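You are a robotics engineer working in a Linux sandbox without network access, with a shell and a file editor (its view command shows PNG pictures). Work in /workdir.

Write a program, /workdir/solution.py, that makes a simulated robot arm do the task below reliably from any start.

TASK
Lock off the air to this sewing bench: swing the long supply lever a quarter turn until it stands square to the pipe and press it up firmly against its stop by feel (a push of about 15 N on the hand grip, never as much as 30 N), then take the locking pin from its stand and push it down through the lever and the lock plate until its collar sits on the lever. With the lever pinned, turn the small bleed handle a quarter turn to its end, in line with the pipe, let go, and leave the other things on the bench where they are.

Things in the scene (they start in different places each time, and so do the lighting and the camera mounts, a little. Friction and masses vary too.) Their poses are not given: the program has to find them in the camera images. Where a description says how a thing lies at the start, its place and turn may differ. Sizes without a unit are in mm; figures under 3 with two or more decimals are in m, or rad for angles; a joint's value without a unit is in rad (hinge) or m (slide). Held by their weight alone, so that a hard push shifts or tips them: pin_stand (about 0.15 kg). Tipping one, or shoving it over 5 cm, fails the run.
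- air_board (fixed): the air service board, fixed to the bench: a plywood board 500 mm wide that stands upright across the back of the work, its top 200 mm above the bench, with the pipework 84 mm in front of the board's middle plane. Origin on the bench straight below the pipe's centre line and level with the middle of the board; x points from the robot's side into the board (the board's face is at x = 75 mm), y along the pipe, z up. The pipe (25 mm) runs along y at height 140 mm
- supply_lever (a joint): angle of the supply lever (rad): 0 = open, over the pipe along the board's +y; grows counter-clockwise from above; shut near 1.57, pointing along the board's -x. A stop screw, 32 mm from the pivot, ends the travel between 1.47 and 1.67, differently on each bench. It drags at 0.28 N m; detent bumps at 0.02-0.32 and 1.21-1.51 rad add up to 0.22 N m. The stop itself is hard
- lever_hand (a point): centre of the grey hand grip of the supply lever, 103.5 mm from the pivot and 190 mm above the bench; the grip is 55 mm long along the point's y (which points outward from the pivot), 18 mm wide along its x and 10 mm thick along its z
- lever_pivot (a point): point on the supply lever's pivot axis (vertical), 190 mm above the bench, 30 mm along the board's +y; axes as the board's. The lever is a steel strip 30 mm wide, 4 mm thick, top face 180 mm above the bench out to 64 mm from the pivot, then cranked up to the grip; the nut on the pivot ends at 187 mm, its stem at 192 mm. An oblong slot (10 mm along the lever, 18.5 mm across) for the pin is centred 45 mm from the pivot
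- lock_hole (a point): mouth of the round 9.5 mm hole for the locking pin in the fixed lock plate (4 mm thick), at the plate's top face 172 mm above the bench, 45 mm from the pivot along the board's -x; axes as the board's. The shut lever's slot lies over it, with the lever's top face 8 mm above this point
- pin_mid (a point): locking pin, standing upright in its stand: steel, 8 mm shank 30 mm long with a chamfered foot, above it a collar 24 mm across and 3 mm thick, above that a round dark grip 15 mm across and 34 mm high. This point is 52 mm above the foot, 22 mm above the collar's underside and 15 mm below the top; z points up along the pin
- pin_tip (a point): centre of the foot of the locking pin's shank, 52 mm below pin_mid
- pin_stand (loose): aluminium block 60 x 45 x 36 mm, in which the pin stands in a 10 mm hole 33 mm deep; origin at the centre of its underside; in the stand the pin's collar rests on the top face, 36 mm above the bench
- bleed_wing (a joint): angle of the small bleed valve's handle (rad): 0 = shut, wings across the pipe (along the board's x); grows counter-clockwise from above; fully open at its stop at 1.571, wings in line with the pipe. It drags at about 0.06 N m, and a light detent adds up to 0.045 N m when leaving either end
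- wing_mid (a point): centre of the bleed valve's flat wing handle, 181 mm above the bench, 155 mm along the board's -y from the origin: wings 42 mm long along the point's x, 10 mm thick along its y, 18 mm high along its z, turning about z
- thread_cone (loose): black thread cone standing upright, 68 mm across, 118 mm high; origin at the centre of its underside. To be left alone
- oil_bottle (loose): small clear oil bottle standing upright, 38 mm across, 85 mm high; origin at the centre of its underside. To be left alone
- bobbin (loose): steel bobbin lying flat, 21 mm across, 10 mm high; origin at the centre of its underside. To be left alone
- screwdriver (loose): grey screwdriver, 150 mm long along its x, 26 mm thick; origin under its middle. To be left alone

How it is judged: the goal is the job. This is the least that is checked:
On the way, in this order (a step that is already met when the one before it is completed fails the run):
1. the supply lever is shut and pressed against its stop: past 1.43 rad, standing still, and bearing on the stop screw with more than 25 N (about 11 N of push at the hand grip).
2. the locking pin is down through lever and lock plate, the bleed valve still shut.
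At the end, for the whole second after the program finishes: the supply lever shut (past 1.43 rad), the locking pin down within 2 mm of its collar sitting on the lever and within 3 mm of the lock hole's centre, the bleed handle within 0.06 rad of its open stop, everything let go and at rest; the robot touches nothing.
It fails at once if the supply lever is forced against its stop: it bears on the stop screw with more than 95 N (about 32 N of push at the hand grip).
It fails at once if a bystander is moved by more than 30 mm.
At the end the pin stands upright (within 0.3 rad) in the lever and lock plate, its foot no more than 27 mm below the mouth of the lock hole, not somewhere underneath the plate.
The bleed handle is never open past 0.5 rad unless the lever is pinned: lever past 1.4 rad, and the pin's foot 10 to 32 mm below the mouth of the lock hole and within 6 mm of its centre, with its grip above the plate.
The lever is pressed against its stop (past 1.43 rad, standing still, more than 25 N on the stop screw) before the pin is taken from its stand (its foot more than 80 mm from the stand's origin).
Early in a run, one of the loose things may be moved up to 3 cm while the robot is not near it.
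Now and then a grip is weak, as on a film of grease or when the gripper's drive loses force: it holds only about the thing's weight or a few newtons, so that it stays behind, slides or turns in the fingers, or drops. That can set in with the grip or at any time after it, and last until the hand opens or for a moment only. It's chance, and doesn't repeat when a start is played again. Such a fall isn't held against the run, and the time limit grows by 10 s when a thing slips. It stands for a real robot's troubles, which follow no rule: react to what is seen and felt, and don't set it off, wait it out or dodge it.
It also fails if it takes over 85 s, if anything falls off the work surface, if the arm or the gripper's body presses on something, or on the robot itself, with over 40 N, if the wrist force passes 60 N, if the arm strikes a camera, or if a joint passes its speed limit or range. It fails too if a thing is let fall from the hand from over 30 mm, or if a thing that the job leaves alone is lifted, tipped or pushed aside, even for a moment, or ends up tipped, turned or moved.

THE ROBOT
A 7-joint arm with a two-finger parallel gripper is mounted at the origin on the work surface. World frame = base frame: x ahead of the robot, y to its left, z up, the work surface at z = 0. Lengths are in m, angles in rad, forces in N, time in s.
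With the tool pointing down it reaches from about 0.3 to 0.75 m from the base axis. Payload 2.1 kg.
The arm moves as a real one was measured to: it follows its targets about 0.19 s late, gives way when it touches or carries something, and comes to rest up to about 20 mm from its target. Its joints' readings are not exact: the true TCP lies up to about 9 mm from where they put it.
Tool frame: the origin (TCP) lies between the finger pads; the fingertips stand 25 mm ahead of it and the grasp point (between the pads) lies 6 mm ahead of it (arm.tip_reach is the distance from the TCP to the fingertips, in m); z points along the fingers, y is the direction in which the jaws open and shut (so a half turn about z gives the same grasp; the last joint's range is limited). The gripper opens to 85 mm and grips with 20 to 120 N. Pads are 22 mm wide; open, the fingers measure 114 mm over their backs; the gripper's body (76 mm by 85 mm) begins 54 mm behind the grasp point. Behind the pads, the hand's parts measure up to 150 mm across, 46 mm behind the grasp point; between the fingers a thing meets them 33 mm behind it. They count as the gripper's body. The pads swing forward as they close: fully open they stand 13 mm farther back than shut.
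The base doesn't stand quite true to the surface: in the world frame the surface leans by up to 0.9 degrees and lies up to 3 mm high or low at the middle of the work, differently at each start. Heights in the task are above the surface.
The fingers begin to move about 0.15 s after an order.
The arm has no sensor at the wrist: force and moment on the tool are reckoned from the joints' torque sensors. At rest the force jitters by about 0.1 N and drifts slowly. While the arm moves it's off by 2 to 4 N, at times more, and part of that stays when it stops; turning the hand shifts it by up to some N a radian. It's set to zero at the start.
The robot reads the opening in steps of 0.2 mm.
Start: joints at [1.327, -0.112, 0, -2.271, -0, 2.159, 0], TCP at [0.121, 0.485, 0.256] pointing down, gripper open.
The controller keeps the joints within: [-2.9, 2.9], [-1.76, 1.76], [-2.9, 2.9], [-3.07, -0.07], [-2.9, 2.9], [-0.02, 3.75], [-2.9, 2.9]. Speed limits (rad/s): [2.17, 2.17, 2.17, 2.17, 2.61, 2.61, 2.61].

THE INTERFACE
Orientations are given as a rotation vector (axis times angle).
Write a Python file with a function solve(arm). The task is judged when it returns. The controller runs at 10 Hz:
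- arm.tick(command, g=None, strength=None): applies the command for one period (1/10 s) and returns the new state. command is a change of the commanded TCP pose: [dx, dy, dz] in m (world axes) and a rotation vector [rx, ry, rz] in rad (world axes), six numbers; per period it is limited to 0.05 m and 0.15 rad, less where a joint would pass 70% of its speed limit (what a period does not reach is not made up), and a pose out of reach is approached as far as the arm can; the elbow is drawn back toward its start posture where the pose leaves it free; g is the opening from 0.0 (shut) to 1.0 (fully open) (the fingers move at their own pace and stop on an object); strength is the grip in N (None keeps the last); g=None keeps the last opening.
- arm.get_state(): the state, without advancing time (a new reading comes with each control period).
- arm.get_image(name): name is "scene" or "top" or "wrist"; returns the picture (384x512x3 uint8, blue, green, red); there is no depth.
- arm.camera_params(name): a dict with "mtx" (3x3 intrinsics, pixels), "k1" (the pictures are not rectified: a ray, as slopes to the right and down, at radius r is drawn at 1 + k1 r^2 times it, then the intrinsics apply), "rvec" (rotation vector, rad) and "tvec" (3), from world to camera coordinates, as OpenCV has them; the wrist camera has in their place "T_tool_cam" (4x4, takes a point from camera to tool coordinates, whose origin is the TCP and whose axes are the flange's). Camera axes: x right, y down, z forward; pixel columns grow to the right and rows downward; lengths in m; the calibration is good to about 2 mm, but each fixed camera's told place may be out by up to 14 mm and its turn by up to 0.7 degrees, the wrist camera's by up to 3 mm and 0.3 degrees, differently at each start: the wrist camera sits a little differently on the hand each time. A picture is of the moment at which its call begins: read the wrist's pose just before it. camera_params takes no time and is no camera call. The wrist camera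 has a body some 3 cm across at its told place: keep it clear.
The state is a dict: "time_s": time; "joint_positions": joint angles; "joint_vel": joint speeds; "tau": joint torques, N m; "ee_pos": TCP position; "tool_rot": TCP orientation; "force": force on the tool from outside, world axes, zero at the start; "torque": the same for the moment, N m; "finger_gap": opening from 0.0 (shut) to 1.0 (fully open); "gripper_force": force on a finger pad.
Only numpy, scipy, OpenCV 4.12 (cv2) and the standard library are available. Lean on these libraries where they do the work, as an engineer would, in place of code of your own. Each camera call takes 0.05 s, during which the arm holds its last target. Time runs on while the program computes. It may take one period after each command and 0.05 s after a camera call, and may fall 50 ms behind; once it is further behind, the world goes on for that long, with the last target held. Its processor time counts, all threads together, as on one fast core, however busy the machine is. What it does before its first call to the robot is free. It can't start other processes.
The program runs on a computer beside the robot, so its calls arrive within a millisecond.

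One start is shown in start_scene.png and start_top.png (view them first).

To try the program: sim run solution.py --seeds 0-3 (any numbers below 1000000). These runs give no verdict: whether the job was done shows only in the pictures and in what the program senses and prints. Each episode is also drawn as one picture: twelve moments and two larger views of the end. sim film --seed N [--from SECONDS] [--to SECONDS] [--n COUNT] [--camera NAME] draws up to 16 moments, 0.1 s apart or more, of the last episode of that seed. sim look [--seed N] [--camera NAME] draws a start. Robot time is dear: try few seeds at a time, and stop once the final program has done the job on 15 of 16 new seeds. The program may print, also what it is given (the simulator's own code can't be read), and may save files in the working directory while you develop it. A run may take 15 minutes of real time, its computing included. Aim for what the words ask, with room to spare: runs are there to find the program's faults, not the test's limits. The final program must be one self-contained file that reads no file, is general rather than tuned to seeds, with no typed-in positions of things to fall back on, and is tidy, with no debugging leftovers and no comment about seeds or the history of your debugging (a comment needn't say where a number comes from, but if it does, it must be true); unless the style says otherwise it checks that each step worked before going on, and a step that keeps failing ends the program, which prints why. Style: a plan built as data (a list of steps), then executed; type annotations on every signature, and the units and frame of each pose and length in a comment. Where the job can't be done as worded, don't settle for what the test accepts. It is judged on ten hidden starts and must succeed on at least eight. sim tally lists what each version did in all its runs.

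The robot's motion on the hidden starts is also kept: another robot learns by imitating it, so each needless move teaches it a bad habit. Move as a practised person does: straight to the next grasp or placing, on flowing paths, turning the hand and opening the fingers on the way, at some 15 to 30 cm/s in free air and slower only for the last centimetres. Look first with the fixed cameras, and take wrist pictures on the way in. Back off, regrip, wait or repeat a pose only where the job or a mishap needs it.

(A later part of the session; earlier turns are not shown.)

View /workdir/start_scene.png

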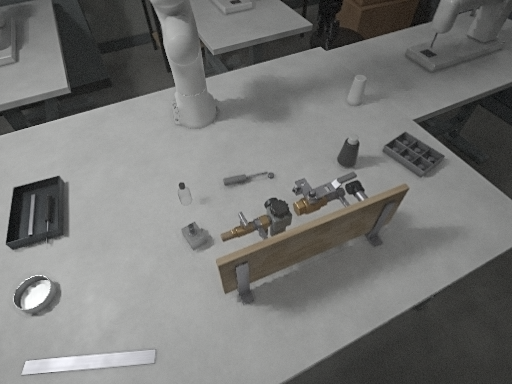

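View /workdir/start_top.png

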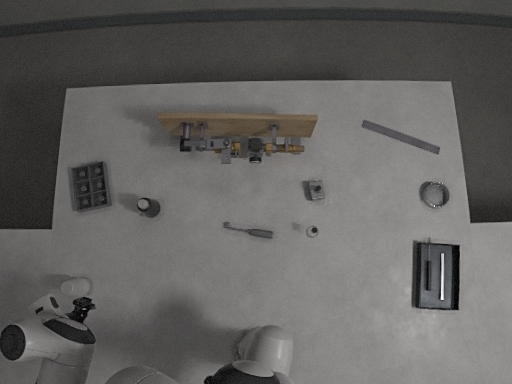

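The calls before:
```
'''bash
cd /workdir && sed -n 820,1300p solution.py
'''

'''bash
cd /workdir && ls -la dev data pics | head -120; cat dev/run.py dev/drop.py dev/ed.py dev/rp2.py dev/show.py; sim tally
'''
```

```text

    def straddle(self, goal: Goal, opening: float, within: float) -> None:
        """Come down to within a distance (m) of a stance, the fingers at an opening (m) on either side of a handle."""
        hand, seen = self.hand, self.board.sightings

        def watch() -> None:
            if np.linalg.norm((goal() - hand.stance())[:3]) < 0.14 and self.due(0.25):
                self.track_board(hand.photo(), self.covers())

        self.lift_clear()
        hand.opening = opening
        far = np.linalg.norm((goal() - hand.aim)[:2])
        hand.move(lambda: raised(goal(), CLEAR + min(0.12 * far, 0.055)), FAST, watch)
        hand.reach(lambda: raised(goal(), CLEAR), 0.015, 0.06, watch)
        if not self.await_sighting(self.board, seen, goal, watch):
            raise StepFailed("the wrist camera does not make out the board")
        hand.move(goal, NEAR, watch, guard=12.0)
        if not hand.reach(goal, within, 0.015, watch):
            raise StepFailed("the hand did not get down to the handle")

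    def let_go(self) -> None:
        """After a failed step: stop, and open the fingers where they are."""
        self.hand.halt()
        self.hand.grip(0.042)

    # -- the lever

    def at_lever(self, angle: float) -> Array:
        """The stance that holds the lever's hand grip at a lever angle (rad)."""
        lever = self.board.poses()[0] @ transform(PIVOT, angle * UP)
        return np.r_[apply(lever, [0, LEVER_ARM, HANDLE_LEVEL]), self.board.state[YAW] + angle - np.pi / 2, 0, 0]

    def feel_lever(self) -> tuple[float, float]:
        """The hand's angle about the pivot (rad), and the raw reading of its push to shut (N at the hand grip)."""
        board, state = self.board.poses()[0], self.hand.state
        x, y, _ = apply(np.linalg.inv(board) @ self.hand.pose(), 0.012 * UP) - PIVOT
        moment = np.cross(state["ee_pos"] - apply(board, PIVOT), state["force"]) + state["torque"]
        return np.arctan2(-x, y), -moment[2] / LEVER_ARM

    def shut_lever(self) -> None:
        """Swing the lever round, feel for its stop and press it there.

        The jaws stay a little wider than the grip, so that the wrist feels the push alone. As the
        reading's zero wanders with the hand's turn, it is taken from the last of the free swing.
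        """
        hand, board = self.hand, self.board
        self.straddle(lambda: self.at_lever(board.state[LEVER_ANGLE]), 0.050, 0.005)
        hand.grip(0.0225, 60.0)
        lead, (angle, reading) = board.state[LEVER_ANGLE], self.feel_lever()
        swinging, push, held = [reading + LEVER_DRAG], LEVER_DRAG, 0
        for _ in range(100):
            before, (angle, reading) = angle, self.feel_lever()
            felt, still = reading - np.median(swinging[-4:]) + LEVER_DRAG, angle - before < 0.005
            held = held + 1 if still and felt > PRESS - 1.0 else 0
            if held == 5 or felt > 25.0:
                break
            if angle - before > 0.015 and felt < 9.0:
                swinging.append(reading)
            lead = min(lead + TICK * (TURN_RATE if lead < 1.32 else 0.35), max(angle + 0.11, 1.54))
            if (still and lead > 1.5) or felt > PRESS:
                push += np.clip(0.25 * (PRESS - felt), -4.0, 2.0)
            elif not still:
                push = max(push - 1.0, LEVER_DRAG + 1.0)
            heading = board.state[YAW] + angle
            along = -np.array([np.cos(heading), np.sin(heading), 0])
            square = self.at_lever(min(lead, max(angle, 1.48)))  # keeps the pads flat on the grip at the stop
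            hand.step(np.r_[self.at_lever(lead)[:3], square[3:]], False, push * along)
        hand.halt()
        for share in (0.6, 0.2):
            hand.step(hand.aim, False, share * felt * along)
        hand.grip(0.045)
        given = reading - self.feel_lever()[1]
        board.state[LEVER_ANGLE], board.spread[LEVER_ANGLE] = angle - 0.01, 0.04
        if angle < 1.44 or given < 12.5 or held < 5:
            raise StepFailed(f"the lever stands at {angle:.2f} rad after a push of {given:.0f} N")
        print(f"lever pressed against its stop at {angle:.2f} rad with {given:.0f} N")

    # -- the pin

    def fit_stand(self, view: View, covers: Sequence[Array], start: Array) -> Match:
        """Fit the standing pin near a state, and turn the stand about it until that fits too."""
        stand = self.stand
        match = stand.fit(view, covers, start=stand.search(view, covers, (0.006, 0.006, 0), 0.001, [start]))
        if match.share("pin", "ring") < 0.45 or match.share("stand") > 0.55:
            return match
        stand.spread[3] = 1.0
        turned = [match.state + turn * np.eye(8)[3] for turn in np.linspace(-np.pi / 2, np.pi / 2, 20, endpoint=False)]
        return max(match, stand.fit(view, covers, start=stand.search(view, covers, (0, 0, 0), MM, turned)),
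                   key=Match.share)

    def watch_stand(self) -> None:
        """Track the pin in its stand, first seeking it around where it is thought to be."""
        stand = self.stand
        if np.linalg.norm(stand.state[:2] - self.hand.state["ee_pos"][:2]) > 0.12 or not self.due(0.25):
            return
        view, covers, starts = self.hand.photo(), self.covers(), [stand.state]
        if not stand.sightings:
            small = view.coarse(np.linalg.norm(stand.state[:3] - view.pose[:3, 3]))
            around = small.mask([stand.state[:3] + cylinder(2, (0, 0), 55, (5,))])
            starts = find_stands(small, around > small.mask(covers), stand.state[2] - 0.056)[:2]
        for start in starts:
            match = self.fit_stand(view, covers, start)
            if match.share("pin", "ring") > 0.45 and match.share("collar", "stand") > 0.35:
                drift = 0.0005 + 0.012 * self.hand.speed()  # a picture taken on the move is blurred and late
                stand.accept(match, (drift, drift, drift, 0.01, 0.002, 0.002, 0, 0))
                return

    def at_stand(self, angles: Array) -> Array:
        """The stance with a yaw, pitch and roll (rad) that has the standing pin's grip between the pads."""
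        stance = np.r_[self.stand.state[:3], angles]
        stance[:3] -= attitude(stance).apply([-0.025 * angles[1], 0, 0.016])  # a leaning hand also stands back
        return stance

    def pin_grasp(self) -> Array:
        """Yaw, pitch and roll (rad) for taking the pin: the plainest that keeps the hand off the pipework.

        The lean is kept small, as more of it would bring the wrist into line with the forearm.
        """
        board, yaw, enough = self.board.poses()[0], self.board.state[YAW], 0.018

        def merit(angles: Array) -> float:
            room = clearance(board, self.at_stand(angles), raised(self.at_stand(angles), 0.14))
            return min(room, enough) - 0.008 * abs(angles[0] - yaw) + 0.03 * angles[1]
        options = [np.array([yaw + turn, -lean, 0]) for lean in (0, 0.1, 0.2) for turn in (0, 0.3, -0.3, 0.6, -0.6)]
        return options[0] if merit(options[0]) >= enough else max(options, key=merit)

    def take_pin(self) -> None:
        """Go over the stand, making sure of it on the way, and grip the pin."""
        hand = self.hand
        if self.stand is None:
            if not self.stands:
                raise GiveUp("no place is left where the pin could be")
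            state = self.stands.pop(0) + np.r_[self.board.state[:3] - self.top_board[:3], 0, self.board.state[3:5], 0, 0]
            self.stand = Thing(STAND_PARTS, place_stand, state, STAND_DOUBT)
        stand, seen = self.stand, self.stand.sightings
        angles = hand.aim[3:] if hand.aim[2] < stand.state[2] + 0.09 else self.pin_grasp()
        stand.spread = np.hypot(stand.spread, (0.004, 0.004, 0.002, 0.1, 0, 0, 0, 0))

        def goal() -> Array:
            return self.at_stand(angles)

        hand.opening = 0.045
        if np.linalg.norm((goal() - hand.aim)[:2]) > 0.04:
            self.go_over(goal, self.watch_stand)
        if not self.await_sighting(stand, seen, goal, self.watch_stand):
            self.stand, self.fallen = (stand, True) if seen else (None, False)
            raise StepFailed("the pin is no longer in its stand" if seen else "the pin is not where it was sought")
        if not seen:
            angles = self.pin_grasp()
        self.come_down(goal, self.watch_stand)
        self.lift_pin(stand.poses()[0])

    def lift_pin(self, pose: Array) -> None:
        """Grip the pin, which is at a pose in the world, and start it upward; if the grip gives, set it down again."""
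        hand, start = self.hand, self.hand.aim
        if abs(hand.grip(0.0, PIN_GRIP) - 0.014) > 0.003:
            raise StepFailed(f"the fingers closed to {hand.gap() / MM:.0f} mm, not on the pin")
        held = np.linalg.inv(hand.pose()) @ pose
        pitch = np.arctan2(-held[0, 2], -held[2, 2])
        self.pin = Thing(PIN_PARTS, place_held_pin, np.r_[apply(held, PIN_MIDDLE) * [1, 0, 1], pitch, 0], PIN_DOUBT)
        self.side = np.copysign(1.0, start[3] - self.board.state[YAW])
        for rise in (0.006, 0.014, 0.026, 0.045):
            hand.step(raised(start, rise))
            if hand.state["gripper_force"] < 0.5 * PIN_GRIP:
                hand.halt()
                hand.reach(lambda: start, 0.003, 0.003, patience=1.0)
                raise StepFailed("the grip on the pin is weak")

    def check_held(self) -> None:
        """Fail if the fingers have closed on nothing; right over the stand the pin may have dropped back in."""
        if self.hand.gap() < 0.010:
            self.fallen = np.linalg.norm((self.hand.stance()[:3] - self.stand.state[:3]) * [1, 1, 0.1]) > 0.015
            raise StepFailed("the pin has slipped from the fingers")

    def track_pin(self, view: View) -> None:
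        """Refit the held pin to a wrist picture, seeking it along the fingers if it seems to have slipped."""
        pin, world, view.pose = self.pin, view.pose, self.hand.camera
        covers = [box((-11, 11), (-21, -7), (-15, 24)), box((-19, 19), (-40, -6), (-40, -14))]  # the nearer finger
        match = pin.fit(view, covers)
        if match.share("ring") < 0.7:
            loose = Thing(PIN_PARTS, place_held_pin, pin.state, np.hypot(pin.spread, PIN_SLIP))
            starts = [pin.state + [0, 0, 0.007, turn, 0] for turn in np.arange(-0.5, 0.6, 0.1)]
            match = loose.fit(view, covers, start=loose.search(view, covers, (0.005, 0, 0.015), 0.0005, starts))
        if match.share("ring") >= 0.7 and match.share() > 0.5:
            pin.accept(match, PIN_DRIFT)
        view.pose = world

    def over_hole(self, height: float, probe: Any = (0, 0)) -> Array:
        """The stance that holds the pin upright with its foot at a height (m) and probe (m) from its seated place."""
        foot = apply(self.board.poses()[0], SEAT + np.r_[probe, height])
        pitch = self.pin.state[3]
        turn = self.side * np.interp(-pitch, (0.3, 0.6), (0, 1.2))  # a hand that has to lean far leans sideways
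        stance = np.r_[foot, self.board.state[YAW] + turn, pitch, 0]
        actual = stance + np.clip(self.hand.stance() - stance, -0.03, 0.03)
        stance[:3] -= attitude(actual).apply(self.pin.poses()[0][:3, 3])
        return stance

    def watch_pin(self) -> None:
        """Track the held pin, and the board once the hole is near."""
        self.check_held()
        near = np.linalg.norm((self.over_hole(SHANK) - self.hand.stance())[:3]) < 0.09
        if self.due(0.25 if near else 0.35):
            view = self.hand.photo()
            self.track_pin(view)
            if near:
                pin = self.hand.pose() @ self.pin.poses()[0]
                self.track_board(view, self.covers() + [apply(pin, part.cloud) for part in PIN_PARTS])

    def carry_pin(self) -> None:
        """Bring the lifted pin to just over the lever's slot."""
        hand, start = self.hand, self.hand.aim
        carried = np.vstack([HAND_POINTS, apply(self.pin.poses()[0], box((-6, 6), (-6, 6), (0, 30)))])
        over, brow = self.route(lambda: start, lambda: self.over_hole(SHANK + 0.032), carried)
        for corner in (over, brow, lambda: self.over_hole(SHANK + 0.032)):
            hand.move(corner, FAST, self.watch_pin)
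        hand.reach(lambda: self.over_hole(SHANK + 0.026), 0.03, 0.05, self.watch_pin)
        hand.move(lambda: self.over_hole(SHANK + 0.006), 0.08, self.watch_pin)

    def push_pin(self, level: float, probe: Array) -> float:
        """Line the pin's foot up at a level and a probe (m), lower it until it meets something; returns its height (m)."""
        hand = self.hand
        hand.reach(lambda: self.over_hole(level, probe), 0.0007, 0.003, self.watch_pin)
        calm = hand.state["force"][2]
        height = hand.aim[2] - self.over_hole(0.0)[2]
        for _ in range(50):
            self.check_held()
            actual, felt = hand.stance()[2] - self.over_hole(0.0)[2], hand.state["force"][2] - calm
            if felt > 5.0 or actual < -0.008:
                break
            entering = actual > 0.019
            height = max(height - TICK * (0.022 if entering else 0.04), actual - 0.014)
            hand.step(self.over_hole(height, probe), free=entering and felt < 2.5)
        return actual

    def insert_pin(self) -> None:
        """Push the pin down until its collar sits on the lever, and let go."""
        hand, level = self.hand, SHANK + 0.004
        for probe in PROBES:
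            height = self.push_pin(level, probe)
            hand.halt()
            if height < 0.012:
                hand.grip(0.040)
                return
            print(f"the pin's foot caught {height / MM:.0f} mm above its seat")
            level = max(level, height + 0.005)
            hand.move(lambda: self.over_hole(level, probe), NEAR, self.watch_pin)
        raise GiveUp("the pin does not go into the hole")

    def pin_is_seated(self) -> bool:
        """Whether a wrist picture shows the pin down in the lever."""
        seated = np.r_[apply(self.board.poses()[0], SEAT + PIN_MIDDLE), 0, self.board.state[3:5], 0, 0]
        pin = Thing(PIN_PARTS[:-1], place_stand, seated, np.array([0.001, 0.001, 0.003, 1, 0.02, 0.02, 1, 1]))
        view, covers = self.hand.photo(), self.covers()
        match = pin.fit(view, covers, start=pin.search(view, covers, (0.002, 0.002, 0.003), 0.0005))
        return match.share("pin", "ring") > 0.55 and np.linalg.norm((match.state - seated)[:3]) < 0.005

    def confirm_pin(self) -> None:
        """Rise off the pin, and see on the way that it sits in the lever."""
        def watch() -> None:
            self.pinned = self.pinned or (self.due(0.15) and self.pin_is_seated())

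        self.lift_clear(watch)
        above = raised(self.hand.aim, 0.008)
        for _ in range(6):
            self.hand.move(lambda: above, NEAR, watch)
            if self.pinned:
                print("pin seated")
                return
        self.fallen = True
        raise StepFailed("the pin is not to be seen in the lever")

    # -- a fallen pin

    def seek_fallen(self) -> None:
        """Look about below where the pin was missed, until it is seen to lie still."""
        hand = self.hand
        hand.opening = FULL_GAP
        self.lift_clear()
        for place in hand.aim[:2] + LOOKOUTS:
            place *= min(1.0, 0.70 / np.linalg.norm(place))  # m, the arm's reach
            lookout = np.r_[place, self.bench() + OVER_BOARD, self.board.state[YAW], 0, 0]
            hand.move(lambda: lookout, FAST)
            hand.reach(lambda: lookout, 0.005, 0.005)
            before = np.full(3, np.inf)
            for _ in range(10):
                pin = find_fallen_pin(hand.photo(), self.covers(), self.bench())
                hand.step(lookout)
                if pin is None:
                    break
                if np.linalg.norm(pin.state[:3] - before) < 0.003:
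                    self.lying = pin
                    return
                before = pin.state[:3]
                for _ in range(3):
                    hand.step(lookout)
        raise GiveUp("the fallen pin is nowhere to be seen on the bench")

    def watch_fallen(self) -> None:
        """Track the pin on the bench."""
        if self.due(0.25):
            pin, view, covers = self.lying, self.hand.photo(), self.covers()
            starts = [pin.state + [0, 0, 0, turn, 0] for turn in np.arange(-0.3, 0.4, 0.1)]
            match = pin.fit(view, covers, start=pin.search(view, covers, (0.012, 0.012, 0), 0.001, starts))
            if match.share() > 0.5:
                pin.accept(match, FALLEN_DRIFT)

    @staticmethod
    def at_fallen(state: Array, lean: float, turn: float = 0.0) -> Array:
        """The stance, with a lean and a turn from the pin's heading (rad), that holds a lying pin in the fingertips."""
        stance = np.r_[state[:3], wrapped(state[3] + turn, np.arctan2(state[1], state[0])), lean, 0]
        stance[:3] -= attitude(stance).apply([0.002 * lean, 0, 0.0165 + 0.005 * lean])
        return stance

    def can_lean_to(self, state: Array, clutter: Array) -> bool:
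        """Whether the leaning hand has the reach and the room, amid clutter (m, world), to take a lying pin."""
        stance = self.at_fallen(state, PICK_LEAN)
        spine = state[:2] + np.outer((-0.03, 0, 0.05, 0.10, 0.14), (np.cos(state[3]), np.sin(state[3])))
        return (abs(stance[3] - np.arctan2(state[1], state[0])) < 1.9
                and all(0.36 < radius < 0.68 for radius in np.linalg.norm(spine, axis=1))
                and all(cdist(spine, clutter).min(1) > (0.03, 0.045, 0.08, 0.07, 0.05))  # m, the hand's half widths
                and clearance(self.board.poses()[0], stance, raised(stance, 0.14)) > 0.02)

    def lift_fallen(self, lean: float, turn: float = 0.0) -> None:
        """Take the lying pin with a lean and a turn of the hand (rad)."""
        def goal() -> Array:
            return self.at_fallen(self.lying.state, lean, turn)

        self.hand.opening = 0.034
        self.go_over(goal, self.watch_fallen)
        if not self.await_sighting(self.lying, self.lying.sightings, goal, self.watch_fallen):
            raise StepFailed("the fallen pin has gone out of sight")
        self.come_down(goal, self.watch_fallen)
        self.lift_pin(self.lying.poses()[0])

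    def move_fallen(self, clutter: Array) -> None:
        """Take the lying pin from straight above and lay it at the nearest place that suits the leaning hand."""
        hand, lay = self.hand, self.lying.state
        turn = 0.0 if np.cos(lay[3] - np.arctan2(lay[1], lay[0])) > 0 else np.pi
        low = self.at_fallen(lay, 0, turn)
        if clearance(self.board.poses()[0], low, raised(low, 0.14)) < 0:
            raise GiveUp("the pin has fallen where the hand cannot get at it")
        ahead = apply(self.board.poses()[0], box(range(-400, -30, 25), range(-450, 451, 25), (0,)))
        places = sorted(ahead, key=lambda place: np.linalg.norm(place - lay[:3]))
        options = (np.r_[place[:2], lay[2], np.arctan2(place[1], place[0]) + bearing, lay[4]]
                   for place in places for bearing in (1.5, -1.5, 1.0, -1.0))
        laid = next((state for state in options if self.can_lean_to(state, clutter)), None)
        if laid is None:
            raise GiveUp("there is no free place to lay the fallen pin")
        self.lift_fallen(0, turn)
        laid[2] = self.lying.state[2]
        goal = self.at_fallen(laid, 0, turn)
        self.go_over(lambda: goal, self.check_held)
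        hand.move(lambda: raised(goal, 0.025), 0.7 * FAST, self.check_held)
        hand.move(lambda: goal, 0.5 * NEAR, guard=12.0)
        hand.reach(lambda: goal, 0.004, 0.002, patience=1.0)
        hand.grip(0.034)
        self.lying.state = laid

    def pick_up_pin(self) -> None:
        """Find the pin on the bench and take it with the hand leaning, so that it can be turned upright."""
        self.seek_fallen()
        clutter = find_clutter(self.top) + self.board.state[:2] - self.top_board[:2]
        if not self.can_lean_to(self.lying.state, clutter):
            self.move_fallen(clutter)
        self.lift_fallen(PICK_LEAN)

    # -- the bleed valve

    def at_wing(self, angle: float) -> Array:
        """The stance that holds the bleed handle at a wing angle (rad)."""
        return np.r_[apply(self.board.poses()[0], WING_AXIS + HANDLE_LEVEL * UP), self.board.state[YAW] + angle, 0, 0]

    def turn_wing(self) -> bool:
        """Turn the gripped bleed handle to its end; returns whether its stop was felt."""
        hand, board = self.hand, self.board
        lead, torques = board.state[WING_ANGLE], [hand.state["torque"][2]]
        for _ in range(40):
            angle = hand.stance()[3] - board.state[YAW]
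            if angle > 1.48 and np.median(torques[-6:]) - torques[-1] > 0.22:
                return hand.gap() < 0.012
            if angle > 1.72:
                break
            lead = min(lead + TICK * TURN_RATE, max(angle + 0.10, 1.56))
            hand.step(self.at_wing(lead), free=False)
            torques.append(hand.state["torque"][2])
        return False

    def open_bleed(self) -> None:
        """Turn the bleed handle until it is felt to stop, let go, rise clear and see how it stands."""
        hand, board = self.hand, self.board
        self.straddle(lambda: self.at_wing(board.state[WING_ANGLE]), 0.040, 0.003)
        if abs(hand.grip(0.0, 30.0) - 0.010) > 0.004:
            raise StepFailed(f"the fingers closed to {hand.gap() / MM:.0f} mm, not on the bleed handle")
        stopped = self.turn_wing()
        self.let_go()
        above = raised(hand.aim, 0.045)
        hand.move(lambda: above, 1.3 * NEAR)
        hand.reach(lambda: above, 0.01, 0.012)
        view, covers = hand.photo(), self.covers()
        board.state[WING_ANGLE], board.spread[WING_ANGLE] = np.pi / 2, 0.5
        match = self.track_board(view, covers)
        if not stopped or match.share("wing") < 0.6:
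            board.spread[WING_ANGLE] = 0.5
            starts = [np.r_[board.state[:WING_ANGLE], angle] for angle in np.linspace(0, np.pi / 2, 9)]
            match = max((board.fit(view, covers, start=start) for start in starts), key=lambda m: m.share("wing"))
        angle = board.state[WING_ANGLE] = match.state[WING_ANGLE]
        if angle < np.pi / 2 - (0.1 if stopped else 0.035):
            raise StepFailed(f"the bleed handle stands at {angle:.2f} rad, short of its end")
        print(f"bleed handle at {angle:.2f} rad, its stop {'felt' if stopped else 'not felt'}")


# ---------------------------------------------------------------- the plan

@dataclass(frozen=True)
class Step:
    """One step of the plan."""
    name: str
    action: Callable[[Job], None]
    resume: str  # the step to go on from after this one has failed
    tries: int
    needed: Callable[[Job], bool] = lambda job: True


PLAN = (
    Step("survey", Job.survey, "survey", 3),
    Step("shut the lever", Job.shut_lever, "shut the lever", 3),
    Step("take the pin", Job.take_pin, "take the pin", 5, needed=lambda job: not job.fallen),
    Step("pick up the fallen pin", Job.pick_up_pin, "take the pin", 3, needed=lambda job: job.fallen),
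    Step("carry the pin", Job.carry_pin, "take the pin", 4),
    Step("insert the pin", Job.insert_pin, "confirm the pin", 3),
    Step("confirm the pin", Job.confirm_pin, "take the pin", 3),
    Step("open the bleed valve", Job.open_bleed, "open the bleed valve", 3),
)


def solve(arm: Any) -> None:
    """Carry out the plan, going back as it says when a step fails."""
    job, names, failures = Job(arm), [step.name for step in PLAN], Counter()
    position = 0
    while position < len(PLAN):
        step = PLAN[position]
        try:
            if step.needed(job):
                step.action(job)
            position += 1
        except StepFailed as failure:
            failures[step.name] += 1
            print(f"{step.name}: {failure}")
            if isinstance(failure, GiveUp) or failures[step.name] == step.tries:
                print(f"giving up at the step '{step.name}'")
                return
            if position:
                job.let_go()
            position = names.index(step.resume)
```

```text
data:
total 484008
drwxr-xr-x 4 agent agent     4096 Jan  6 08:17 .
drwxr-xr-x 5 agent agent     4096 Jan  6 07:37 ..
-rw-r--r-- 1 agent agent 12521524 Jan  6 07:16 p1_1799219802.435.pkl
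-rw-r--r-- 1 agent agent 12521524 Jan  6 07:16 p1_1799219803.105.pkl
-rw-r--r-- 1 agent agent 10890018 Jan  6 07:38 r_22109909.pkl
-rw-r--r-- 1 agent agent 20686123 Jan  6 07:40 r_22121126.pkl
-rw-r--r-- 1 agent agent 21894642 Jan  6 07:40 r_22121202.pkl
-rw-r--r-- 1 agent agent 29472610 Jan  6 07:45 r_22152134.pkl
-rw-r--r-- 1 agent agent 24320600 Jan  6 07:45 r_22153208.pkl
-rw-r--r-- 1 agent agent 41946155 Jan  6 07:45 r_22153525.pkl
-rw-r--r-- 1 agent agent 33318260 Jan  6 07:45 r_22154201.pkl
-rw-r--r-- 1 agent agent 21265480 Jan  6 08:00 r_22243107.pkl
-rw-r--r-- 1 agent agent 36608303 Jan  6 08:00 r_22243370.pkl
-rw-r--r-- 1 agent agent 23700309 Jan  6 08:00 r_22243454.pkl
-rw-r--r-- 1 agent agent 23494701 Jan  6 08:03 r_22263478.pkl
-rw-r--r-- 1 agent agent 30966391 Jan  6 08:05 r_22269132.pkl
-rw-r--r-- 1 agent agent 25104502 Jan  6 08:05 r_22271427.pkl
-rw-r--r-- 1 agent agent 22056024 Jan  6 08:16 r_22336285.pkl
-rw-r--r-- 1 agent agent 50144842 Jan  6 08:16 r_22337389.pkl
-rw-r--r-- 1 agent agent 51103647 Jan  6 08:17 r_22343441.pkl
-rw-r--r-- 1 agent agent  1771225 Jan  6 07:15 s0_1799219720.655.pkl
-rw-r--r-- 1 agent agent  1771225 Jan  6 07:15 s0_1799219720.738.pkl
drwxr-xr-x 2 agent agent     4096 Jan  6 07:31 t
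drwxr-xr-x 2 agent agent     4096 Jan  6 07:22 w

dev:
total 80696
drwxr-xr-x 2 agent agent     4096 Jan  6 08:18 .
drwxr-xr-x 5 agent agent     4096 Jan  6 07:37 ..
-rw-r--r-- 1 agent agent     2178 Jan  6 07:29 bundle.py
-rw-r--r-- 1 agent agent      148 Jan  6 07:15 c.py
-rw-r--r-- 1 agent agent     3958 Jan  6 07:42 cal.py
-rw-r--r-- 1 agent agent     2261 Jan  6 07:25 cal_pad.py
-rw-r--r-- 1 agent agent    13998 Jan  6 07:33 core.py
-rw-r--r-- 1 agent agent      356 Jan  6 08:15 drop.py
-rw-r--r-- 1 agent agent      544 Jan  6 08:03 drop0.py
-rw-r--r-- 1 agent agent     3310 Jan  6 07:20 dyn.py
-rw-r--r-- 1 agent agent      944 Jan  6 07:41 dyn2.py
-rw-r--r-- 1 agent agent      881 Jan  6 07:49 dyn3.py
-rw-r--r-- 1 agent agent     2300 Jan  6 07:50 dyn4.py
-rw-r--r-- 1 agent agent      352 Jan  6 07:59 ed.py
-rw-r--r-- 1 agent agent     1316 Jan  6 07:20 fake.py
-rw-r--r-- 1 agent agent     1323 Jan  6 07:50 fake2.py
-rw-r--r-- 1 agent agent     2529 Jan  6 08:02 kin.py
-rw-r--r-- 1 agent agent     1675 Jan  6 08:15 kin2.py
-rw-r--r-- 1 agent agent     2281 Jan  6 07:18 lib.py
-rw-r--r-- 1 agent agent     2350 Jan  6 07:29 model.py
-rw-r--r-- 1 agent agent 82223714 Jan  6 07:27 obs.pkl
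-rw-r--r-- 1 agent agent      494 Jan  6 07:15 p0.py
-rw-r--r-- 1 agent agent     1529 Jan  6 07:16 p1.py
-rw-r--r-- 1 agent agent      354 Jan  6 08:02 pads.py
-rw-r--r-- 1 agent agent      200 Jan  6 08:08 pinpar.npy
-rw-r--r-- 1 agent agent      448 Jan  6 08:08 pinx.npy
-rw-r--r-- 1 agent agent     1591 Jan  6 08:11 rp.py
-rw-r--r-- 1 agent agent     1330 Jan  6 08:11 rp2.py
-rw-r--r-- 1 agent agent      771 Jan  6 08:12 rp3.py
-rw-r--r-- 1 agent agent     1780 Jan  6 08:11 run.py
-rw-r--r-- 1 agent agent     2306 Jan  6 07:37 show.py
-rw-r--r-- 1 agent agent     4736 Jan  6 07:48 stands.npy
-rw-r--r-- 1 agent agent      521 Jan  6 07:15 t1.py
-rw-r--r-- 1 agent agent     1004 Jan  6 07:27 t10.py
-rw-r--r-- 1 agent agent     3180 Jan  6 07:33 t11.py
-rw-r--r-- 1 agent agent     1501 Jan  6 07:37 t12.py
-rw-r--r-- 1 agent agent     2143 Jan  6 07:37 t13.py
-rw-r--r-- 1 agent agent      351 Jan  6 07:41 t14.py
-rw-r--r-- 1 agent agent     2684 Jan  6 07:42 t15.py
-rw-r--r-- 1 agent agent      747 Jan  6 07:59 t16.py
-rw-r--r-- 1 agent agent      671 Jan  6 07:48 t17.py
-rw-r--r-- 1 agent agent      698 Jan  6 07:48 t18.py
-rw-r--r-- 1 agent agent     3921 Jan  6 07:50 t19.py
-rw-r--r-- 1 agent agent      614 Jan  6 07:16 t2.py
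-rw-r--r-- 1 agent agent      916 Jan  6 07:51 t20.py
-rw-r--r-- 1 agent agent      473 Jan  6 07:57 t21.py
-rw-r--r-- 1 agent agent      582 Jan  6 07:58 t22.py
-rw-r--r-- 1 agent agent      339 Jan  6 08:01 t23.py
-rw-r--r-- 1 agent agent      536 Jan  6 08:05 t24.py
-rw-r--r-- 1 agent agent      389 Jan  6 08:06 t25.py
-rw-r--r-- 1 agent agent      805 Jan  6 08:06 t26.py
-rw-r--r-- 1 agent agent     1051 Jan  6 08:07 t27.py
-rw-r--r-- 1 agent agent      435 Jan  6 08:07 t28.py
-rw-r--r-- 1 agent agent     2841 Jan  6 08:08 t29.py
-rw-r--r-- 1 agent agent      707 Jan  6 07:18 t3.py
-rw-r--r-- 1 agent agent      711 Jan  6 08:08 t30.py
-rw-r--r-- 1 agent agent     2159 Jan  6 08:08 t31.py
-rw-r--r-- 1 agent agent      674 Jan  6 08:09 t32.py
-rw-r--r-- 1 agent agent     1378 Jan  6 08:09 t33.py
-rw-r--r-- 1 agent agent      409 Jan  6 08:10 t34.py
-rw-r--r-- 1 agent agent     1241 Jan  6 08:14 t35.py
-rw-r--r-- 1 agent agent      928 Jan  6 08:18 t36.py
-rw-r--r-- 1 agent agent     1253 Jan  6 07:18 t4.py
-rw-r--r-- 1 agent agent     1501 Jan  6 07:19 t5.py
-rw-r--r-- 1 agent agent     2202 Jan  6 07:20 t6.py
-rw-r--r-- 1 agent agent      484 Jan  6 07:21 t7.py
-rw-r--r-- 1 agent agent     1579 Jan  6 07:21 t8.py
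-rw-r--r-- 1 agent agent      330 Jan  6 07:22 t9.py
-rw-r--r-- 1 agent agent    55546 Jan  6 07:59 v3.py
-rw-r--r-- 1 agent agent      408 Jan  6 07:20 x.npy
-rw-r--r-- 1 agent agent      408 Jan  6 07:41 x2.npy
-rw-r--r-- 1 agent agent      408 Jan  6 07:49 xr_1126.npy
-rw-r--r-- 1 agent agent      408 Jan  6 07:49 xr_1202.npy
-rw-r--r-- 1 agent agent      408 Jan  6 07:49 xr_2134.npy
-rw-r--r-- 1 agent agent      408 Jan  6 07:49 xr_3208.npy
-rw-r--r-- 1 agent agent      408 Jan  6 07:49 xr_3525.npy
-rw-r--r-- 1 agent agent      408 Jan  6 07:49 xr_4201.npy
-rw-r--r-- 1 agent agent      416 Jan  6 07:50 xs_1126.npy
-rw-r--r-- 1 agent agent      416 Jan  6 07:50 xs_1202.npy
-rw-r--r-- 1 agent agent      416 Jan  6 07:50 xs_2134.npy
-rw-r--r-- 1 agent agent      416 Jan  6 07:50 xs_3208.npy
-rw-r--r-- 1 agent agent      416 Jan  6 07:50 xs_3525.npy
-rw-r--r-- 1 agent agent      416 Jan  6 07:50 xs_4201.npy

pics:
total 36640
drwxr-xr-x 2 agent agent    4096 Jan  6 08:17 .
drwxr-xr-x 5 agent agent    4096 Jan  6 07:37 ..
-rw-r--r-- 1 agent agent 1831849 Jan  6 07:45 film_11_2.png
-rw-r--r-- 1 agent agent 1780494 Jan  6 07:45 film_11_29.png
-rw-r--r-- 1 agent agent 1812219 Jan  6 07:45 film_11_3.png
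import sys,pickle,time,traceback; sys.path.insert(0,'/workdir')
import numpy as np, solution as S
LOG=dict(t=[],fits=[],ims=[],steps=[])
class Rec:
    def __init__(s,a): s.a=a;s.tip_reach=a.tip_reach;s.last=None
    def get_state(s): s.last=s.a.get_state();return s.last
    def camera_params(s,n): p=s.a.camera_params(n);LOG[n+'_p']=p;return p
    def get_image(s,n):
        im=s.a.get_image(n);LOG['ims'].append((n,im,s.last));return im
    def tick(s,c,g=None,st=None):
        s.last=s.a.tick(c,g,st);return s.last
_sv=S.Hand.servo
def servo(h,target,free,push):
    _sv(h,target,free,push);LOG['t'].append(dict(target=target,free=free,push=push,s=h.state,st=h.stance(),sent=h.sent,open=h.opening,fn=[f.f_code.co_name for f,_ in traceback.walk_stack(sys._getframe()) if f.f_code.co_name in [p.action.__name__ for p in S.PLAN]][:1]))
S.Hand.servo=servo
_fit=S.Thing.fit
def fit(th,view,covers,*a,**k):
    m=_fit(th,view,covers,*a,**k)
    LOG['fits'].append(dict(im=len(LOG['ims'])-1,image=view.image,pose=view.pose,mtx=view.mtx,k1=view.k1,covers=covers,place=th.place.__name__,parts=[(p.name,p.cloud,p.body,p.weight,p.solid,p.tone) for p in th.parts],prior=th.state.copy(),pspread=th.spread.copy(),state=m.state.copy(),spread=m.spread,share=m.share(),names=m.line.names,hits=m.hits,t=R.last['time_s'],tool=(R.last['ee_pos'],R.last['tool_rot'])));return m
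S.Thing.fit=fit
def solve(arm):
    global R
    R=Rec(arm)
    try: S.solve(R)
    finally:
        LOG['ims']=[x if x[0]!='wrist' or i<70 else (x[0],None,x[2]) for i,x in enumerate(LOG['ims'])];keep={id(x[1]) for x in LOG['ims']}
        if len(LOG['ims'])>95:LOG['fits']=[q for q in LOG['fits'] if q['im']<85]
        f=f'/workdir/data/r_{int(time.time()*100)%10**8:08d}.pkl';pickle.dump(LOG,open(f,'wb'));print(f)
import sys; sys.path.insert(0,'/workdir/dev')
import run as W
from run import S,np
_c=S.Job.check_held;done=[]
def check(j):
    h=j.hand
    if not done and h.stance()[2]>.20:
        done.append(1);h.opening=.03
        for i in range(3):h.step(h.aim)
        h.state={**h.state,'finger_gap':0};h.opening=0
    _c(j)
S.Job.check_held=check
solve=W.solve
class Ed:
    def __init__(s): s.s=open('/workdir/solution.py').read()
    def rep(s,a,b):
        assert s.s.count(a)==1,(s.s.count(a),a);s.s=s.s.replace(a,b)
    def span(s,a,b,new):
        assert s.s.count(a)==1,(s.s.count(a),a);i=s.s.index(a);j=s.s.index(b,i+1);s.s=s.s[:i]+new+s.s[j:]
    def save(s): open('/workdir/solution.py','w').write(s.s)
from rp import *
from t31 import D,KS
def held(i):
    d=load(KS[i]);F=frames(d,'place_held_pin');true=D[i][2];o=KS[i]
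    pr=F[0][0]['prior'];foot=lambda s:S.place_held_pin(s)[0][:3,3]
    for dx in([0,0,0,0,0],[0,0,-.004,0,0],[0,0,-.009,0,0],[0,0,-.016,0,0],[0,0,-.004,.25,0],[.002,0,-.008,-.35,0]):
        j=job();j.hand.camera=F[0][0]['pose'];j.pin=S.Thing(S.PIN_PARTS,S.place_held_pin,(true+dx if any(dx) else pr),S.PIN_DOUBT if not any(dx) else S.PIN_DOUBT/5);T=[]
        for f,s in (F[:9] if not any(dx) else F[3:7]):t=time.process_time();j.track_pin(view(f));T.append(time.process_time()-t)
        o+=f' {((foot(j.pin.state)-foot(true))*1e3).round(1)}{j.pin.sightings}'
    o+=' %.0fms'%(max(T)*1e3)
    for f,s in frames(d,'place_stand'):
        if f['parts'][-1][0]!='stand':
            j=job();j.hand.v=view(f);j.hand.state=s;j.board=S.Thing([],S.place_board,[g for g in d['fits'] if g['place']=='place_board' and g['t']<f['t']][-1]['state'],0)
            _f=S.Thing.fit;M=[];S.Thing.fit=lambda *a,**k:(M.append(_f(*a,**k)),M[-1])[1];r=j.pin_is_seated();S.Thing.fit=_f;o+=f"\n    seated {r} {M[0].share('pin','ring'):.2f} {M[0].share('collar'):.2f} {((M[0].state[:3]-S.apply(j.board.poses()[0],S.SEAT+S.PIN_MIDDLE))*1e3).round(1)}"
    return o
for o in mp.get_context('fork').Pool(4).map(held,range(8)):print(o)
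import sys;sys.path.insert(0,'/workdir')
from c import *
import solution as S
def load(k): 
    return pickle.load(open(sorted(glob.glob('/workdir/data/r_*'))[int(k)] if k.startswith('-') else glob.glob(f'/workdir/data/r_*{k}.pkl')[0],'rb'))
def thing(f): return S.Thing([S.Part(*p) for p in f['parts']],getattr(S,f['place']),f['prior'],f['pspread'])
def view(f): return S.View(f['image'],f['mtx'],f['k1'],f['pose'])
def draw(fs,z=2,crop=None):
    im=cv2.resize(cv2.convertScaleAbs(fs[0]['image'],alpha=1.2),None,fx=z,fy=z,interpolation=cv2.INTER_CUBIC)
    for k,f in enumerate(fs):
        v=view(f);th=thing(f);line=S.outline(v,th.parts,th.place(f['state']),f['covers'],3.5)
        if len(line.points):
            o,c=S.nearest_edges(v,line,2)
            for p,oo,cc in zip(line.pixels,o,c): cv2.circle(im,tuple(((p+.5)*z-.5).round().astype(int)),1 if z>1 else 0,(0,255,0) if abs(oo)<1.2 and cc>.3 else (0,0,255),-1)
    if crop: im=im[crop[1]*z:crop[3]*z,crop[0]*z:crop[2]*z].copy()
    cv2.putText(im,'%.2f '%fs[0]['t']+' '.join('%.2f'%f['share'] for f in fs),(5,20),0,.6,(0,255,255),1);return im
def mont(ims,n,fn='/tmp/a.png'):
    ims=ims+[ims[0]*0]*(-len(ims)%n);cv2.imwrite(fn,np.vstack([np.hstack(ims[r:r+n]) for r in range(0,len(ims),n)]))
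if __name__=='__main__':
    d=load(sys.argv[1]);mode=sys.argv[2];t0,t1=(map(float,sys.argv[3:5]) if len(sys.argv)>4 else (0,999))
    if 'f' in mode:
        for f in d['fits']:
            if t0<=f['t']<=t1:print('%.2f'%f['t'],f['place'][6:],(f['state']*1e3).round(1),'%.2f'%f['share'],len(f['hits']),(f['spread'][:3]*1e3).round(2))
    if 't' in mode:
        for r in d['t']:
            s=r['s']
            if t0<=s['time_s']<=t1:print('%.2f'%s['time_s'],r['fn'][0][:6] if r['fn'] else '',(r['st'][:3]*1e3).round(1),r['st'][3:].round(3),((r['target']-r['st'])[:4]*1e3).round(1),s['force'].round(1),'%.2f'%s['torque'][2],'g%.1f'%(s['finger_gap']*85),'%.0f'%s['gripper_force'],'p%.1f'%np.linalg.norm(r['push']))
    if 'i' in mode:
        g={}
        for f in d['fits']:
            if t0<=f['t']<=t1:g.setdefault(id(f['image']),[]).append(f)
        g=list(g.values());z=1 if len(g)>9 else 2
        if len(g)>20:g=[g[i] for i in np.linspace(0,len(g)-1,20).astype(int)]
        mont([draw(x,z) for x in g],4 if z==1 else 2 if len(g)<5 else 3)
version 1, dev/p0.py: 2 runs, on seeds 0-1; peak wrist force 0 N, highest fall 0 mm, largest shift of a thing to be left alone 0 mm
version 2, dev/p1.py: 2 runs, on seeds 0-1; peak wrist force 1 N, highest fall 0 mm, largest shift of a thing to be left alone 0 mm
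version 3, dev/run.py: 1 runs, on seeds 0; peak wrist force 26 N, highest fall 0 mm, largest shift of a thing to be left alone 0 mm
version 4, dev/run.py: 2 runs, on seeds 0-1; peak wrist force 16 N, highest fall 0 mm, largest shift of a thing to be left alone 1 mm
version 5, dev/run.py: 9 runs, on seeds 2-3,29,37,46; peak wrist force 19 N, highest fall 0 mm, largest shift of a thing to be left alone 3 mm
version 6, dev/drop0.py: 1 runs, on seeds 48; peak wrist force 16 N, highest fall 134 mm, largest shift of a thing to be left alone 0 mm
version 7, dev/run.py: 2 runs, on seeds 29,46; peak wrist force 17 N, highest fall 0 mm, largest shift of a thing to be left alone 2 mm
version 8, dev/drop.py: 1 runs, on seeds 48; peak wrist force 16 N, highest fall 131 mm, largest shift of a thing to be left alone 1 mm
The program as it stands hasn't run.
```

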